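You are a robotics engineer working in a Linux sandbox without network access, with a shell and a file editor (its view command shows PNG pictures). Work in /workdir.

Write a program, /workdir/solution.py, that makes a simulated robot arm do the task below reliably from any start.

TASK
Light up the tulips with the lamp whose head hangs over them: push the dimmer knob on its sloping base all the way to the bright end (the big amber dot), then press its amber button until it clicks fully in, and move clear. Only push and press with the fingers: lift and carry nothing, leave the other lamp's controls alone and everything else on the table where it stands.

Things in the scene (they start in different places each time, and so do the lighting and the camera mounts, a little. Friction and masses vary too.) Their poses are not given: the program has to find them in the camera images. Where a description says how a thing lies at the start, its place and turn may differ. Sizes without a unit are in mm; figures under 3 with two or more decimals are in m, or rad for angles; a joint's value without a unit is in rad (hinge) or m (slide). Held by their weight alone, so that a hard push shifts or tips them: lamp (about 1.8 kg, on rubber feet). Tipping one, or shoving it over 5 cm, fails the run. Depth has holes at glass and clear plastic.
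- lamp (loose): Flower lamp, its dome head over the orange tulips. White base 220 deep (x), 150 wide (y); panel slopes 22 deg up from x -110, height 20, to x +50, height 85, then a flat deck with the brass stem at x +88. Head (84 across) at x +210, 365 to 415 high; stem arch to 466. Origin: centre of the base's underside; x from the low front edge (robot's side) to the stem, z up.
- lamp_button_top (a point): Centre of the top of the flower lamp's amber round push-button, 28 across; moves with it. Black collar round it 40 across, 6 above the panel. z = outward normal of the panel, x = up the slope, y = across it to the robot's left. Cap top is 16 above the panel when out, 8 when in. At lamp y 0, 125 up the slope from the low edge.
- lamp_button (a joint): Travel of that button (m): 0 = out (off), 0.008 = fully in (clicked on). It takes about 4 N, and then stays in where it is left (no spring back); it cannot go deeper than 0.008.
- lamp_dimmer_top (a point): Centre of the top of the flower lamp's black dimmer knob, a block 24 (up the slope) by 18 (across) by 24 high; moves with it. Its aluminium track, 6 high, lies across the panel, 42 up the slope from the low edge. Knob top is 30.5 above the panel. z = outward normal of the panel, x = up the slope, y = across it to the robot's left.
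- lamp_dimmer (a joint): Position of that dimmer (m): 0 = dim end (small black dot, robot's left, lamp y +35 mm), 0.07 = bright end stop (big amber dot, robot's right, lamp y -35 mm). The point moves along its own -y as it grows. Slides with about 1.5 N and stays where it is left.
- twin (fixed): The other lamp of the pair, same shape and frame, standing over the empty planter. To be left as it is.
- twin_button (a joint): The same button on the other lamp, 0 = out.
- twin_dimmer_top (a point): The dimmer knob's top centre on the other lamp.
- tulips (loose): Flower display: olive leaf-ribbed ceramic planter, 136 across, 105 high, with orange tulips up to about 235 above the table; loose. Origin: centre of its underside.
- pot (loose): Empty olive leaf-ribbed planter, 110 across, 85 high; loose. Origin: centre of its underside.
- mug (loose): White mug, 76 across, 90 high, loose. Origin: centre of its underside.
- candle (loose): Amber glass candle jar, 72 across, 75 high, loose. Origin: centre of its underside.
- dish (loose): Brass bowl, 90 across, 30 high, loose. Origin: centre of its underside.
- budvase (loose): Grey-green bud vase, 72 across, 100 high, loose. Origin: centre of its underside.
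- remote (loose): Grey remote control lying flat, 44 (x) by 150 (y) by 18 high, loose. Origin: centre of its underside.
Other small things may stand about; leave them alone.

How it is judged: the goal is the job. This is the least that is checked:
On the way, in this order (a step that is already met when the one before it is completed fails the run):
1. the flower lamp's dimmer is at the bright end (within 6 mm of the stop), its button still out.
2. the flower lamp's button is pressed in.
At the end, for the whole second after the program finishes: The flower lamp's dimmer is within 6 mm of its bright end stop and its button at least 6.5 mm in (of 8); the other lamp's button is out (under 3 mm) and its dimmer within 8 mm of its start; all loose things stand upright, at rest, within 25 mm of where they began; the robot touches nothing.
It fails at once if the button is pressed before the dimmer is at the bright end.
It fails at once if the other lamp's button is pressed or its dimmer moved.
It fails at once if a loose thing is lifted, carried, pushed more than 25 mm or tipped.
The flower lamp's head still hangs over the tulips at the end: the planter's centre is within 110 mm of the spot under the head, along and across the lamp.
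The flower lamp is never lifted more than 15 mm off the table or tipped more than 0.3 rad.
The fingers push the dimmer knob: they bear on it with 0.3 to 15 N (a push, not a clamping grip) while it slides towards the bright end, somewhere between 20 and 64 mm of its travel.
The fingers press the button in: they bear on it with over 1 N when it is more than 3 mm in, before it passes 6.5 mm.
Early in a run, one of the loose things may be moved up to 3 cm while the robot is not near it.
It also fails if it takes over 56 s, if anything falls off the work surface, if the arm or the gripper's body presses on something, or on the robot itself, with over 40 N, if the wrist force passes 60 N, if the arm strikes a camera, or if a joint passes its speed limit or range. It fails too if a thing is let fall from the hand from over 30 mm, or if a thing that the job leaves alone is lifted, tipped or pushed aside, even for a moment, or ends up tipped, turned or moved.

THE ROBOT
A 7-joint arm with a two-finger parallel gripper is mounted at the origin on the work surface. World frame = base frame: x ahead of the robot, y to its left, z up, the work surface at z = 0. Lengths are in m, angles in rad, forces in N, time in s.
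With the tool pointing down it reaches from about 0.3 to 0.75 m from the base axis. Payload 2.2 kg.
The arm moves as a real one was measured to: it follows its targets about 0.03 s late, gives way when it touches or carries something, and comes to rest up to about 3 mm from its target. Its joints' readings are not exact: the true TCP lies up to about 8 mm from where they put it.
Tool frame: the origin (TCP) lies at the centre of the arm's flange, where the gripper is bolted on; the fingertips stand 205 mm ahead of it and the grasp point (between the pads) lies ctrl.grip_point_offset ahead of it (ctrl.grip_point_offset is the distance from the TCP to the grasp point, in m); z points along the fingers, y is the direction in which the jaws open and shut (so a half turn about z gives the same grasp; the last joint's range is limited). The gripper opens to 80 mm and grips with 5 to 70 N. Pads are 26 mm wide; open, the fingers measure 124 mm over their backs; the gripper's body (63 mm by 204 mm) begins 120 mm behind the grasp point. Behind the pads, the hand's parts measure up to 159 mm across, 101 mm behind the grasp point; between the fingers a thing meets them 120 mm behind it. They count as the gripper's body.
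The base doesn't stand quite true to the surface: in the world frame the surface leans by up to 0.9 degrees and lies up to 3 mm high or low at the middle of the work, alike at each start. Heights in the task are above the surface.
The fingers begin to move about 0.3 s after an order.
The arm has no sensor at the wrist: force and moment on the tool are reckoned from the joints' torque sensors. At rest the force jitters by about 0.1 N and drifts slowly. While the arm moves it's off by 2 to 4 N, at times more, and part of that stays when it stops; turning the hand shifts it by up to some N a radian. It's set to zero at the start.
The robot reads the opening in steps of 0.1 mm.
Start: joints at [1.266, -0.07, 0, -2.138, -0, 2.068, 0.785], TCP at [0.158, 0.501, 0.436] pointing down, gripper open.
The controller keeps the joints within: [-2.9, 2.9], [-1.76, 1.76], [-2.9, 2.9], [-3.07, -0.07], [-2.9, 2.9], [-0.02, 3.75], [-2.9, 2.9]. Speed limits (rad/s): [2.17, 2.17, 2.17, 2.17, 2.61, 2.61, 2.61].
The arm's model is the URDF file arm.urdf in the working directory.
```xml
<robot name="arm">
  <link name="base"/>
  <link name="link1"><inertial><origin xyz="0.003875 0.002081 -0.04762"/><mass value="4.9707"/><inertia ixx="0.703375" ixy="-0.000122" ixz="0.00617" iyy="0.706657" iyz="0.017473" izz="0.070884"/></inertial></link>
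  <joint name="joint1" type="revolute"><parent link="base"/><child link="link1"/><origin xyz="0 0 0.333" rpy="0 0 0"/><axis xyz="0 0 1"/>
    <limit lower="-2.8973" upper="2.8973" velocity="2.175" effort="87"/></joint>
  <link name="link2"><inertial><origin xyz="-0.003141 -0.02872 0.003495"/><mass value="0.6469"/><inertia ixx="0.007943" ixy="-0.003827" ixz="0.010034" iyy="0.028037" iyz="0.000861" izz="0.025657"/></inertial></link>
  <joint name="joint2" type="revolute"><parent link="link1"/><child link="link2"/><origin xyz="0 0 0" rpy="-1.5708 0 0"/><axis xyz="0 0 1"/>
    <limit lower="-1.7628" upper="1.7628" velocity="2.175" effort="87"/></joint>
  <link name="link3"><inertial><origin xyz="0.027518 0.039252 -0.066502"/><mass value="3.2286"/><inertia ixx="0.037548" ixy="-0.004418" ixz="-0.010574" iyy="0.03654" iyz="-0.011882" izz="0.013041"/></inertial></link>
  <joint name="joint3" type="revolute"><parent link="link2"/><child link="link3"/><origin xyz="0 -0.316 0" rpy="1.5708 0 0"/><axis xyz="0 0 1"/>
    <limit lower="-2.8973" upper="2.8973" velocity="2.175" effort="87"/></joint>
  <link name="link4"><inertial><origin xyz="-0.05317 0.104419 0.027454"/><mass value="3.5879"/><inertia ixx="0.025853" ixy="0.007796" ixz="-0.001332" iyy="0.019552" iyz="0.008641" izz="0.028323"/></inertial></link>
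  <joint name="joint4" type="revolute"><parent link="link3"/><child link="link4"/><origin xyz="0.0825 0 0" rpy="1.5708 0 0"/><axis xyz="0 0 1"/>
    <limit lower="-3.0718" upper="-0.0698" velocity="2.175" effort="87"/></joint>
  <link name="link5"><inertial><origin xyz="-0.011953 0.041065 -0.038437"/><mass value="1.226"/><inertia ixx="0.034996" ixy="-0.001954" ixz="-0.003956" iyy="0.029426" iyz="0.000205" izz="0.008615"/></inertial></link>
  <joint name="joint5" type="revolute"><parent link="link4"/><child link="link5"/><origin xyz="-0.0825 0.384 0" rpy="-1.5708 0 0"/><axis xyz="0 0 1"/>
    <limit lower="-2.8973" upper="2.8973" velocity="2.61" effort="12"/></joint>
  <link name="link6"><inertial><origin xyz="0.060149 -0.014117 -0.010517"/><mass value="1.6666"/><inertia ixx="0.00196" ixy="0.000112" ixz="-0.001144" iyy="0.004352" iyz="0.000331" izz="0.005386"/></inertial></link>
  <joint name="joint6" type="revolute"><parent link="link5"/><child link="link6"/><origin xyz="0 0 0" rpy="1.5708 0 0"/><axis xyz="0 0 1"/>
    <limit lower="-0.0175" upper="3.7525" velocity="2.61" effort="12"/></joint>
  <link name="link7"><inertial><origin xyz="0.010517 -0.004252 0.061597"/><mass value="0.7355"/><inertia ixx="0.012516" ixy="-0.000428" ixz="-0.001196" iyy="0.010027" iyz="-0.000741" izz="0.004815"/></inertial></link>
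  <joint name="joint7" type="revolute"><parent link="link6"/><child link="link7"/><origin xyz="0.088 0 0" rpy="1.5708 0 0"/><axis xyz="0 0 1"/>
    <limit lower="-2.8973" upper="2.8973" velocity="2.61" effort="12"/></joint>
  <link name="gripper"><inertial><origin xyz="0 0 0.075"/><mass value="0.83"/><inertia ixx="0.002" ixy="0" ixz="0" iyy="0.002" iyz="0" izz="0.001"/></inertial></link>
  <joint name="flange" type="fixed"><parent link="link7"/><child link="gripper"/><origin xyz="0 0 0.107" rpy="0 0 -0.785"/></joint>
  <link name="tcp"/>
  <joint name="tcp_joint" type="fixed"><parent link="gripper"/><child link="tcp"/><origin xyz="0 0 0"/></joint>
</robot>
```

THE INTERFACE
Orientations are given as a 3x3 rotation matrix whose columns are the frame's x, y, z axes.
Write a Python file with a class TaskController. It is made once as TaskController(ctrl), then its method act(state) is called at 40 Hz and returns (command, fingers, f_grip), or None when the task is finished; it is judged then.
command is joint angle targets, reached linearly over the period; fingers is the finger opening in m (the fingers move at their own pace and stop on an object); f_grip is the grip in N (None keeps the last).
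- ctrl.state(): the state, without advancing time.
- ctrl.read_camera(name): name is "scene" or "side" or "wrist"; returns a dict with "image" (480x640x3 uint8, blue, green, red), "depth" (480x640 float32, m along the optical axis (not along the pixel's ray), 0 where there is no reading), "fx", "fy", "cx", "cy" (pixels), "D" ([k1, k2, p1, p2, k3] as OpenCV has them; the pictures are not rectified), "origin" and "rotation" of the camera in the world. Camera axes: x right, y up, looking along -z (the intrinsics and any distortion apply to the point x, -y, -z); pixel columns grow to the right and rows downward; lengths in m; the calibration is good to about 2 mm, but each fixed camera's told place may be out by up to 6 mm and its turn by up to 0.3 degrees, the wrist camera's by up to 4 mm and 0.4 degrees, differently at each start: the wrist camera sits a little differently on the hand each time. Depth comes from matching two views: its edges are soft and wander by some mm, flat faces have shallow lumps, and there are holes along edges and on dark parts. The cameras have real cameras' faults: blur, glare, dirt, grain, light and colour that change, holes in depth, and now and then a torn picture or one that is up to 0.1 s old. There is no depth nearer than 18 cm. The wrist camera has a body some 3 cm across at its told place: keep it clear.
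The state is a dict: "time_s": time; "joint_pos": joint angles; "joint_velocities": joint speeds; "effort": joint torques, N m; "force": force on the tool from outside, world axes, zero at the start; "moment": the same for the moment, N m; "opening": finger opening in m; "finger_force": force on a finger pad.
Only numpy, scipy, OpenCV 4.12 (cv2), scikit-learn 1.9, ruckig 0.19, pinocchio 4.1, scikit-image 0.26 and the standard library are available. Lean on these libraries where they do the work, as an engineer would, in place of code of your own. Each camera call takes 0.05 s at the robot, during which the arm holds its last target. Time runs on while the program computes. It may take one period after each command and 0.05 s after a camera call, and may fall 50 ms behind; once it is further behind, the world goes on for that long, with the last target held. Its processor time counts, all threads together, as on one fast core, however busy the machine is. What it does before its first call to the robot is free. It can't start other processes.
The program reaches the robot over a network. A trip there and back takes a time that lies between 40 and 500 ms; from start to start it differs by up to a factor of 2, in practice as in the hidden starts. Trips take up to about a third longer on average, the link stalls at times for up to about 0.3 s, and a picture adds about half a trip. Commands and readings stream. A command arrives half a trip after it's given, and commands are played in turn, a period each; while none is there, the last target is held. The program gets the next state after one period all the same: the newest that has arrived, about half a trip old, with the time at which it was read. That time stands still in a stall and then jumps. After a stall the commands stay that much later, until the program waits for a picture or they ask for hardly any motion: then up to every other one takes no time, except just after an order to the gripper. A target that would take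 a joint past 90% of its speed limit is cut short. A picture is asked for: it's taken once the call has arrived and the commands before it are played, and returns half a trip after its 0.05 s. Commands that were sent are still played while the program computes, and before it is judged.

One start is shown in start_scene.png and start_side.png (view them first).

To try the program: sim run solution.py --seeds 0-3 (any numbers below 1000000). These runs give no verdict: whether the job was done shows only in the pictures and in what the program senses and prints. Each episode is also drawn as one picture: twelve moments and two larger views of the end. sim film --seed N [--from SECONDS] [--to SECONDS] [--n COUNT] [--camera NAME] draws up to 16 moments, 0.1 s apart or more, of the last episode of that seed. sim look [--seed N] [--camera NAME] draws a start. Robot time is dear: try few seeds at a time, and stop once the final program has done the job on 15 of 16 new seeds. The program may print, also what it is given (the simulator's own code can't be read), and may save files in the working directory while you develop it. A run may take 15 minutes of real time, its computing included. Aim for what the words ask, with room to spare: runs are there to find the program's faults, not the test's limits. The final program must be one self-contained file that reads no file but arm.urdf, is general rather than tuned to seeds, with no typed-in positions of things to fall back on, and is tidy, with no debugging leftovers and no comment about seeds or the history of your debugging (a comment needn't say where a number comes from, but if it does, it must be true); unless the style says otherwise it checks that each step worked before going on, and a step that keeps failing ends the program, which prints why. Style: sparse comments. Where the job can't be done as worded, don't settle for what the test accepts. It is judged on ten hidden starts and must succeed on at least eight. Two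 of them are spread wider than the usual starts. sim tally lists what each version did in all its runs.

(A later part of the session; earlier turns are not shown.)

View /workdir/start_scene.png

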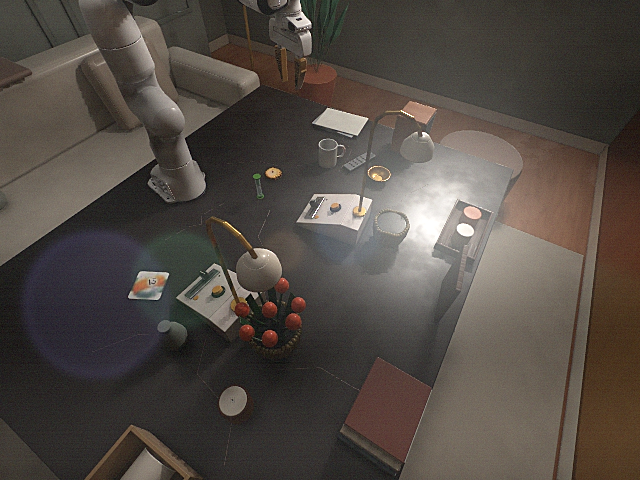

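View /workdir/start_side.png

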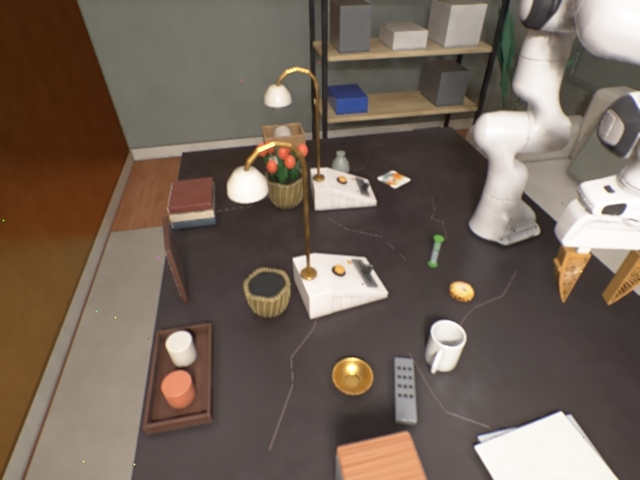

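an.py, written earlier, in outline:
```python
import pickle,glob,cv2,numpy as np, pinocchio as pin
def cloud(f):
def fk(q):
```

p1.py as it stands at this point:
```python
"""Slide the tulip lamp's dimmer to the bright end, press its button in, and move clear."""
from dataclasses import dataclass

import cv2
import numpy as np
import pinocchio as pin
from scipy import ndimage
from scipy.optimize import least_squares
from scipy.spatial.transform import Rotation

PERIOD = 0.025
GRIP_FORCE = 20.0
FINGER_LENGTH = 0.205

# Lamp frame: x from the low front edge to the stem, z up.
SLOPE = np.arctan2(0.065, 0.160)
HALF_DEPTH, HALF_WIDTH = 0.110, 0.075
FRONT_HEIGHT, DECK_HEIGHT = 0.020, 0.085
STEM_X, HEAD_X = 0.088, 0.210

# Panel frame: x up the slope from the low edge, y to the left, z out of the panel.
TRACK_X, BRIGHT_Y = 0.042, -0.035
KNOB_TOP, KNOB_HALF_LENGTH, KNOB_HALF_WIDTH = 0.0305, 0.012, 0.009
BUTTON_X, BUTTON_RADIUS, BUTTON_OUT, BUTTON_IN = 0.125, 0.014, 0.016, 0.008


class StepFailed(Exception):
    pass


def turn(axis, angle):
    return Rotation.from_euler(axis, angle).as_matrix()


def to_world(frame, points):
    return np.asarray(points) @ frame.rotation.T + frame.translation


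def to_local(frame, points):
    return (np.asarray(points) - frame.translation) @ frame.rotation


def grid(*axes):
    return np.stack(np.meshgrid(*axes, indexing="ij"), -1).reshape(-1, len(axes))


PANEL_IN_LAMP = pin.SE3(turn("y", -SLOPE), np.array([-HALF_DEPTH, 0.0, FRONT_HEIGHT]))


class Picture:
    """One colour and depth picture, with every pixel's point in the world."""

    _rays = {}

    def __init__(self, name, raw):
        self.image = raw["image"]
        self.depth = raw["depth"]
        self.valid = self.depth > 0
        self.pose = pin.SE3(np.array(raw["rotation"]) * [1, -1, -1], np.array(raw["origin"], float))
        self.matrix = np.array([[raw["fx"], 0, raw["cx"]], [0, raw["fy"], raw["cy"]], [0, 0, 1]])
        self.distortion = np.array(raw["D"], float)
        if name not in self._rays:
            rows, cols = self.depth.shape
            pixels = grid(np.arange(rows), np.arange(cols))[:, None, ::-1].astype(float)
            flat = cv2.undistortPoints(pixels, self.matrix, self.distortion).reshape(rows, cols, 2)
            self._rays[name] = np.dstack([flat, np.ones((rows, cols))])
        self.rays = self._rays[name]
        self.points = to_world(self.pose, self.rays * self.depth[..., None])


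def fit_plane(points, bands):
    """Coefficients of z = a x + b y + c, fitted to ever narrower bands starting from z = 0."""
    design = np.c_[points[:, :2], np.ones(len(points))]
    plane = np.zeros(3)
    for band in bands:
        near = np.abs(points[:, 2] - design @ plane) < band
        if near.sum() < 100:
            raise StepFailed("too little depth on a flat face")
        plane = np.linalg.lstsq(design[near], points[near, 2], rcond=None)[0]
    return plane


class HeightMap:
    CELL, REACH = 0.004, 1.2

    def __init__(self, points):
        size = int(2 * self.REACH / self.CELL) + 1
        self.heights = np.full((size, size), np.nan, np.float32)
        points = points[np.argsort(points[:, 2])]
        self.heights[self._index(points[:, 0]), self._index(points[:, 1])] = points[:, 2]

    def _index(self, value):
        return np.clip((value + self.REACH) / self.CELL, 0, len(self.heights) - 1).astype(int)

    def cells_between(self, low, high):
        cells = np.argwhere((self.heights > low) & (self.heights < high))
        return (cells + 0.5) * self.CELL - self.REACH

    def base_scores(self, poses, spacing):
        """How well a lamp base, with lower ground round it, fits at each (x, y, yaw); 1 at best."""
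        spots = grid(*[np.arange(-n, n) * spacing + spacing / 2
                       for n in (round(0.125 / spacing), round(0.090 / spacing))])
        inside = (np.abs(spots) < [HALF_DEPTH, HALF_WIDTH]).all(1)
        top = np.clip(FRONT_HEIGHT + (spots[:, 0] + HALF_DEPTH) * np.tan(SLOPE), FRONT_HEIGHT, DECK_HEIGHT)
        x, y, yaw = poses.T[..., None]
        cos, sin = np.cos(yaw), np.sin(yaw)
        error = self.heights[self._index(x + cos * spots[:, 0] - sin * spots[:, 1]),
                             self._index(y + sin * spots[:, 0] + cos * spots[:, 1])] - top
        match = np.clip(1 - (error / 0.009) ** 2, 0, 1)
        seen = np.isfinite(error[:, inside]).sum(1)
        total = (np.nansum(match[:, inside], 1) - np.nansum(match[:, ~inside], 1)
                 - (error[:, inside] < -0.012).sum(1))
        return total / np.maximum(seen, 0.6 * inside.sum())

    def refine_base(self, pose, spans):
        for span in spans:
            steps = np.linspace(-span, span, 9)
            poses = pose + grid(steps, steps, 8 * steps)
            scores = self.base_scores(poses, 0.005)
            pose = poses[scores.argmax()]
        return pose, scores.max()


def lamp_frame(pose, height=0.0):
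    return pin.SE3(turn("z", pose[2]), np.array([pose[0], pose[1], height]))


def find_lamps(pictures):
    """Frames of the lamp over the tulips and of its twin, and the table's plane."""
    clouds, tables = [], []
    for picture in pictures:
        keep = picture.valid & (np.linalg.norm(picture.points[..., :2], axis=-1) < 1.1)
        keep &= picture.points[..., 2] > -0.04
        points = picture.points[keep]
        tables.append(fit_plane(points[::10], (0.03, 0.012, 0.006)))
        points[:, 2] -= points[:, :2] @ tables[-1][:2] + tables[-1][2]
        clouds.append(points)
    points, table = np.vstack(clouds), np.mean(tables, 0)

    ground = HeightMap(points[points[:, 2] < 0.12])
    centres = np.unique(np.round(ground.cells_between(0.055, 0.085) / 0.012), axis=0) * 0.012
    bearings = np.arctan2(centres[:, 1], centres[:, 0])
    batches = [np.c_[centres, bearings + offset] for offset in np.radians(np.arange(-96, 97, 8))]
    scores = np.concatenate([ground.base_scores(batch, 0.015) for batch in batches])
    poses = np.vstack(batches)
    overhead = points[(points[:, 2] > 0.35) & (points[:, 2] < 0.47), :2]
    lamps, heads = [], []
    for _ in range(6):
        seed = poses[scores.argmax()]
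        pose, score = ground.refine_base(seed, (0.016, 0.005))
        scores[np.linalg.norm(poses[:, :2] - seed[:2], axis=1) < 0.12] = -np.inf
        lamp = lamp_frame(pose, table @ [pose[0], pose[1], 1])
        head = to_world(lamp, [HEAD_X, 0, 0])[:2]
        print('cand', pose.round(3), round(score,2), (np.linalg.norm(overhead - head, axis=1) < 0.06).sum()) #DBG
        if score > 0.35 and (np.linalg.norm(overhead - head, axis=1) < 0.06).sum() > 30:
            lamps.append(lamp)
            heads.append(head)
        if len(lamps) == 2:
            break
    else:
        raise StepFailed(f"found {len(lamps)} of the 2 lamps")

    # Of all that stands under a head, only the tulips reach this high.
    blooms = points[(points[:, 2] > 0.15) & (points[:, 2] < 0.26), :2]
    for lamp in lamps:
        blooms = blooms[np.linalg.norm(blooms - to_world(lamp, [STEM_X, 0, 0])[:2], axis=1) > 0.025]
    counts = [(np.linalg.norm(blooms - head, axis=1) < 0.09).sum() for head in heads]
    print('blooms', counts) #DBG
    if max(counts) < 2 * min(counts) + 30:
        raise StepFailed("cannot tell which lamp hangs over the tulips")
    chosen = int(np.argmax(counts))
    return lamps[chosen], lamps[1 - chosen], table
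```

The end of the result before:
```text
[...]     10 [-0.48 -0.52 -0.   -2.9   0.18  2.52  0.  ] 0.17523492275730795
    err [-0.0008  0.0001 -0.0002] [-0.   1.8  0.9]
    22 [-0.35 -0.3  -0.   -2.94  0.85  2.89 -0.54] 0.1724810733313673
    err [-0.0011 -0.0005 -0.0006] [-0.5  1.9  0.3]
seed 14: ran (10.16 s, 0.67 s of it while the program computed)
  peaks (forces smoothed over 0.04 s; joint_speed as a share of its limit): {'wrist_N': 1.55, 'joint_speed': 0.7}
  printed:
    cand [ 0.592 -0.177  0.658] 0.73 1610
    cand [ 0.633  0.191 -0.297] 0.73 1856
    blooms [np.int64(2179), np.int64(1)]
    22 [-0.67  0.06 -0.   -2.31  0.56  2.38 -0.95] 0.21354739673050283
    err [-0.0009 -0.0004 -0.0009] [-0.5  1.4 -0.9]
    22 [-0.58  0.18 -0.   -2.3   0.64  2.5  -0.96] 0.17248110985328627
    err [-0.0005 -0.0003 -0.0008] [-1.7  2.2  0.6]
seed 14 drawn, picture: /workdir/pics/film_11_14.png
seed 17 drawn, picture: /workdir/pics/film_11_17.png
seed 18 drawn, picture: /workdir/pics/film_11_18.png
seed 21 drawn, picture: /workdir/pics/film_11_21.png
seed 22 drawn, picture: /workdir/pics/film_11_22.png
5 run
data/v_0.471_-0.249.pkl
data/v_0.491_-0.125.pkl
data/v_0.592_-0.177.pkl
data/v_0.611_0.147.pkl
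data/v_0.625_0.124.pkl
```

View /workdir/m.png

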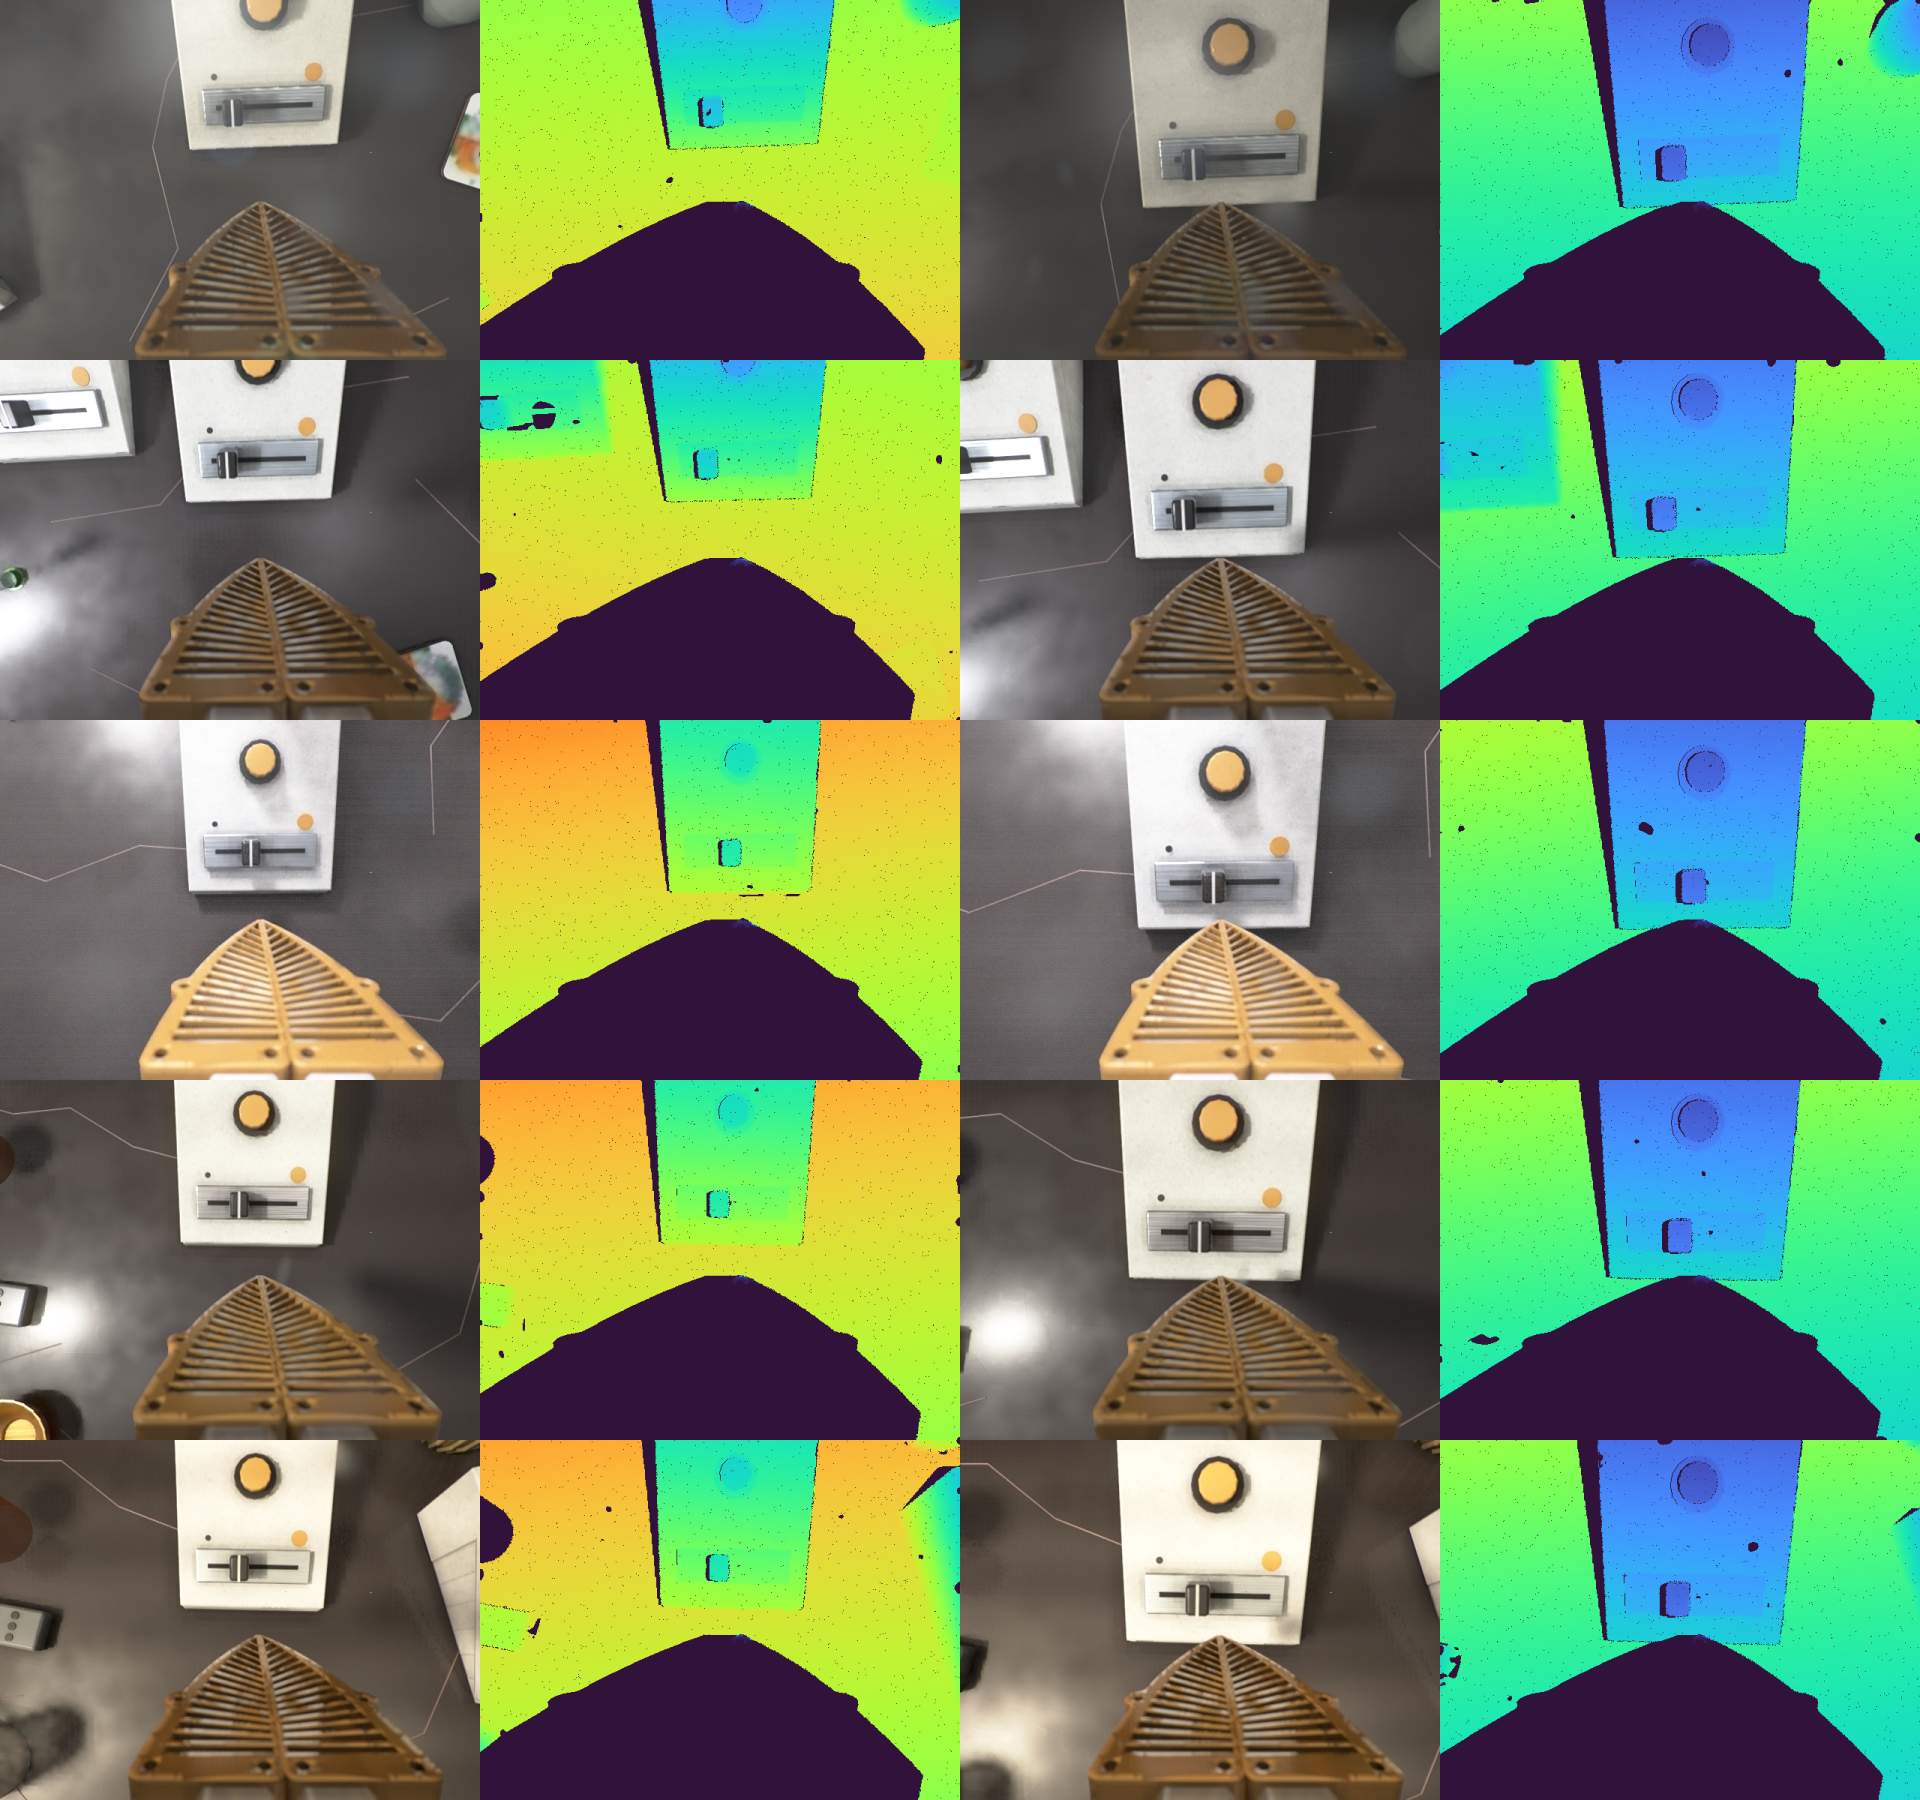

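```bash
cd /workdir; cat > p2.py <<'E'


@dataclass
class PanelReading:
    frame: pin.SE3
    knob_y: float
    button_height: float


def fit_panel_face(picture, panel):
    local = to_local(panel, picture.points[::2, ::2][picture.valid[::2, ::2]])
    x, y, _ = local.T
    bare = (x > 0.006) & (x < 0.160) & (np.abs(y) < 0.066)
    bare &= (np.abs(x - TRACK_X) > 0.022) & (np.hypot(x - BUTTON_X, y) > 0.026)
    a, b, c = fit_plane(local[bare], (0.015, 0.004, 0.002))
    return panel * pin.SE3(pin.exp3(np.array([b, -a, 0.0])), np.array([0.0, 0.0, c]))


def fit_panel_sides(picture, panel):
    """Centre and turn the panel frame between the panel's two side edges."""
    xs, ys = np.arange(0.015, 0.150, 0.002), np.arange(0.055, 0.095, 0.0005)
    edges = []
    for side in (1, -1):
        heights = picture.heights_at(panel, grid(xs, side * ys, [0.0])).reshape(len(xs), len(ys))
        last = np.cumsum(np.where(heights > -0.005, 1, -1), 1).argmax(1)
        edges += [(x, side, side * ys[i]) for x, i in zip(xs, last) if 0 < i < len(ys) - 1]
    x, side, y = np.reshape(edges, (-1, 3)).T
    if min((side > 0).sum(), (side < 0).sum()) < 20:
        raise StepFailed("cannot see the panel's sides")
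    shift, yaw, half_width = least_squares(lambda p: p[0] + p[1] * x + p[2] * side - y, [0, 0, HALF_WIDTH],
                                           loss="soft_l1", f_scale=0.0005).x
    print('hw',round(half_width,4),end=' ') #DBG
    if abs(half_width - HALF_WIDTH) > 0.005:
        raise StepFailed("the panel's width looks wrong")
    return panel * pin.SE3(turn("z", yaw), np.array([0.0, shift, 0.0]))


def find_raised_part(picture, panel, xs, ys, top, band, shape):
    """Centre (x, y) of the part with the given outline whose top lies within a band of heights."""
    heights = picture.heights_at(panel, grid(xs, ys, [top])).reshape(len(xs), len(ys))
    evidence = np.where(np.isnan(heights), 0.0, np.where((heights > band[0]) & (heights < band[1]), 1.0, 0.0))
    cover = cv2.filter2D(evidence, -1, shape / shape.sum(), borderType=cv2.BORDER_CONSTANT)
    print('cover',cover.max().round(2),end=' ') #DBG
    if cover.max() < 0.5:
        raise StepFailed("cannot make out the controls on the panel")
    return grid(xs, ys)[cover.ravel() > cover.max() - 0.1].mean(0)


def read_panel(picture, panel):
    for _ in range(2):
        panel = fit_panel_sides(picture, fit_panel_face(picture, panel))
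    span = np.arange(-0.030, 0.0301, 0.0005)
    disc = (np.hypot(*np.meshgrid(span, span)) < BUTTON_RADIUS).astype(float)
    height = BUTTON_OUT
    for _ in range(2):
        button = find_raised_part(picture, panel, BUTTON_X + span, span, height, (height - 0.012, 0.022), disc)
        height = np.nanmedian(picture.heights_at(panel, grid(button[0] + span / 4, button[1] + span / 4, [height])))
    panel = panel * pin.SE3(np.eye(3), np.array([button[0] - BUTTON_X, 0.0, 0.0]))
    knob = find_raised_part(picture, panel, TRACK_X + span, np.arange(-0.06, 0.0601, 0.0005), KNOB_TOP, (0.022, 0.038), np.ones((49, 37)))
    kh=np.nanmedian(picture.heights_at(panel, grid(knob[0] + span / 5, knob[1] + span / 5, [KNOB_TOP]))) #DBG
    print('button',button.round(4),round(height,4),'knob',knob.round(4),round(kh,4)) #DBG
    return PanelReading(panel, knob[1], height)
E
python - <<'E'
s=open('p1.py').read()
s=s.replace('''self.depth[..., None])
''','''self.depth[..., None])

    def pixels_of(self, points):
        return cv2.projectPoints(to_local(self.pose, points), np.zeros(3), np.zeros(3),
                                 self.matrix, self.distortion)[0][:, 0]

    def heights_at(self, frame, spots):
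        """The z in a frame of whatever is seen in the direction of each spot; NaN where nothing is."""
        pixels = np.round(self.pixels_of(to_world(frame, spots))).astype(int)
        bounded = np.clip(pixels, 0, np.array(self.depth.shape[::-1]) - 1)
        cols, rows = bounded.T
        seen = self.valid[rows, cols] & (bounded == pixels).all(1)
        return np.where(seen, to_local(frame, self.points[rows, cols])[:, 2], np.nan)
''',1)
open('p1.py','w').write(s)
E
cat > t2.py <<'E'
exec(open('p1.py').read()+open('p2.py').read())
import pickle,glob,time
from an import fk
o=[];tips=[]
for f in sorted(glob.glob('data/v_*')):
    d=pickle.load(open(f,'rb'));P0=pin.SE3(d['lamp'])*PANEL_IN_LAMP
    for w,st in d['views']:
        t=time.process_time();pic=Picture('wrist',w)
        try:r=read_panel(pic,P0)
        except StepFailed as e: print(e);continue
        print('   ',pin.log6(P0.actInv(r.frame)).vector.round(4),time.process_time()-t)
    row=[]
    xs=np.arange(.17,-.015,-.0005);ys=np.arange(.09,-.09,-.0005)
    for h in (0,.016,.0305):
        px=pic.pixels_of(to_world(r.frame,grid(xs,ys,[h]))).reshape(len(xs),len(ys),2).astype(np.float32)
        im=cv2.remap(pic.image,px,None,cv2.INTER_LINEAR)
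        c=lambda x,y:(round((.09-y)/.0005),round((.17-x)/.0005))
        if h==0: cv2.rectangle(im,c(0,.075),c(.1727,-.075),(0,0,255))
        if h==.016: cv2.circle(im,c(.125,0),28,(0,0,255))
        if h>.02: cv2.rectangle(im,c(.03,r.knob_y-.009),c(.054,r.knob_y+.009),(0,0,255))
        row.append(im)
    H=pic.heights_at(r.frame,grid(xs,ys,[0.])).reshape(len(xs),len(ys))
    row.append(cv2.applyColorMap(np.nan_to_num(np.clip((H+.005)/.04*255,0,255)).astype(np.uint8),cv2.COLORMAP_TURBO))
    row.append(cv2.resize(pic.image[250:300,325:375],(240,len(xs)),interpolation=cv2.INTER_NEAREST))
    row.append(cv2.resize(cv2.applyColorMap(np.clip((pic.depth-.17)/.06*255,0,255).astype(np.uint8),cv2.COLORMAP_TURBO)[250:300,325:375],(240,len(xs)),interpolation=cv2.INTER_NEAREST))
    o.append(np.hstack(row))
    for w,st in d['views']:
        w=Picture('wrist',w);p,R=fk(st['joint_pos'])
        m=w.valid&(w.depth<.2);m[:240]=0;P=(w.points[m]-p)@R
        print('tip',len(P),np.percentile(P,[2,50,98],axis=0).T.round(4).tolist())
cv2.imwrite('m.png',np.vstack(o))
E
python t2.py
```

View /workdir/m.png

```text
hw 0.0743 hw 0.0743 cover 0.81 cover 0.81 cover 0.85 button [0.1254 0.0006] 0.016 knob [0.0515 0.0288] 0.0307
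    [ 0.0003 -0.0097  0.0062  0.0165 -0.0197  0.0362] 0.17246374100000006
hw 0.0743 hw 0.0742 cover 0.98 cover 0.98 cover 0.87 button [0.1317 0.0005] 0.016 knob [0.0453 0.029 ] 0.0306
    [ 0.0066 -0.0111  0.0052  0.0128 -0.0215  0.0361] 0.0863246740000001
tip 171 [[0.0076, 0.0102, 0.0111], [-0.0069, -0.0005, 0.0055], [0.191, 0.1948, 0.2057]]
tip 180 [[0.0078, 0.0104, 0.0111], [-0.007, -0.0006, 0.0054], [0.191, 0.1946, 0.2061]]
hw 0.0742 hw 0.0743 cover 0.68 cover 0.69 cover 0.89 button [ 0.1276 -0.0002] 0.0156 knob [0.0534 0.0281] 0.0306
    [ 0.0025 -0.0039 -0.0027 -0.0084 -0.0145  0.0292] 0.26618864200000036
hw 0.0744 hw 0.0743 cover 0.98 cover 0.98 cover 0.88 button [0.1364 0.    ] 0.016 knob [0.0455 0.028 ] 0.0306
    [ 0.0113 -0.0035 -0.0036 -0.0073 -0.0177  0.0297] 0.08184822700000005
tip 247 [[0.0086, 0.0114, 0.0122], [-0.0094, -0.0013, 0.0069], [0.1904, 0.1967, 0.2053]]
tip 262 [[0.0084, 0.0114, 0.0122], [-0.0094, -0.001, 0.0071], [0.1906, 0.1963, 0.2075]]
hw 0.0742 hw 0.0741 cover 1.0 cover 1.0 cover 0.87 button [ 0.127  -0.0002] 0.0161 knob [0.0447 0.0091] 0.0306
    [ 0.0019 -0.0056  0.0029 -0.0168 -0.0044  0.0152] 0.27215098000000015
hw 0.0743 hw 0.0743 cover 0.98 cover 0.98 cover 0.88 button [ 1.277e-01 -1.000e-04] 0.016 knob [0.0449 0.0093] 0.0307
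    [ 0.0026 -0.0059  0.0027 -0.0167 -0.0053  0.0147] 0.08106340800000034
tip 208 [[0.0088, 0.011, 0.0118], [-0.008, -0.0003, 0.007], [0.1912, 0.1962, 0.2056]]
tip 210 [[0.0085, 0.011, 0.0117], [-0.0084, -0.0004, 0.0073], [0.1911, 0.1963, 0.2072]]
hw 0.0742 hw 0.0742 cover 1.0 cover 1.0 cover 0.87 button [ 0.1355 -0.0006] 0.0162 knob [0.0446 0.0123] 0.0306
    [ 0.0105  0.0024  0.0006 -0.0162 -0.0181 -0.0101] 0.22423850699999992
hw 0.0743 hw 0.0743 cover 0.98 cover 0.98 cover 0.86 button [ 0.136  -0.0003] 0.016 knob [0.0452 0.0122] 0.0305
    [ 0.011   0.0022  0.0002 -0.0174 -0.019  -0.0106] 0.10881036699999935
tip 181 [[0.0114, 0.0139, 0.0147], [-0.0077, -0.0008, 0.0057], [0.1922, 0.1961, 0.2071]]
tip 176 [[0.0119, 0.0139, 0.0148], [-0.008, -0.0009, 0.0058], [0.1922, 0.1962, 0.2081]]
hw 0.0741 hw 0.0741 cover 1.0 cover 1.0 cover 0.85 button [ 0.1326 -0.0004] 0.0161 knob [0.0448 0.0128] 0.0306
    [ 0.0076  0.0038  0.0041 -0.0189 -0.018  -0.0184] 0.22446307399999998
hw 0.0743 hw 0.0743 cover 0.98 cover 0.98 cover 0.86 button [ 0.1331 -0.0004] 0.0159 knob [0.045  0.0128] 0.0305
    [ 0.0081  0.0033  0.0039 -0.0202 -0.0176 -0.0173] 0.10687797599999982
tip 148 [[0.0123, 0.0149, 0.0156], [-0.0075, -0.0014, 0.0038], [0.1919, 0.1949, 0.2079]]
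tip 153 [[0.0122, 0.0148, 0.0155], [-0.0071, -0.0014, 0.0041], [0.1919, 0.1954, 0.2051]]
```

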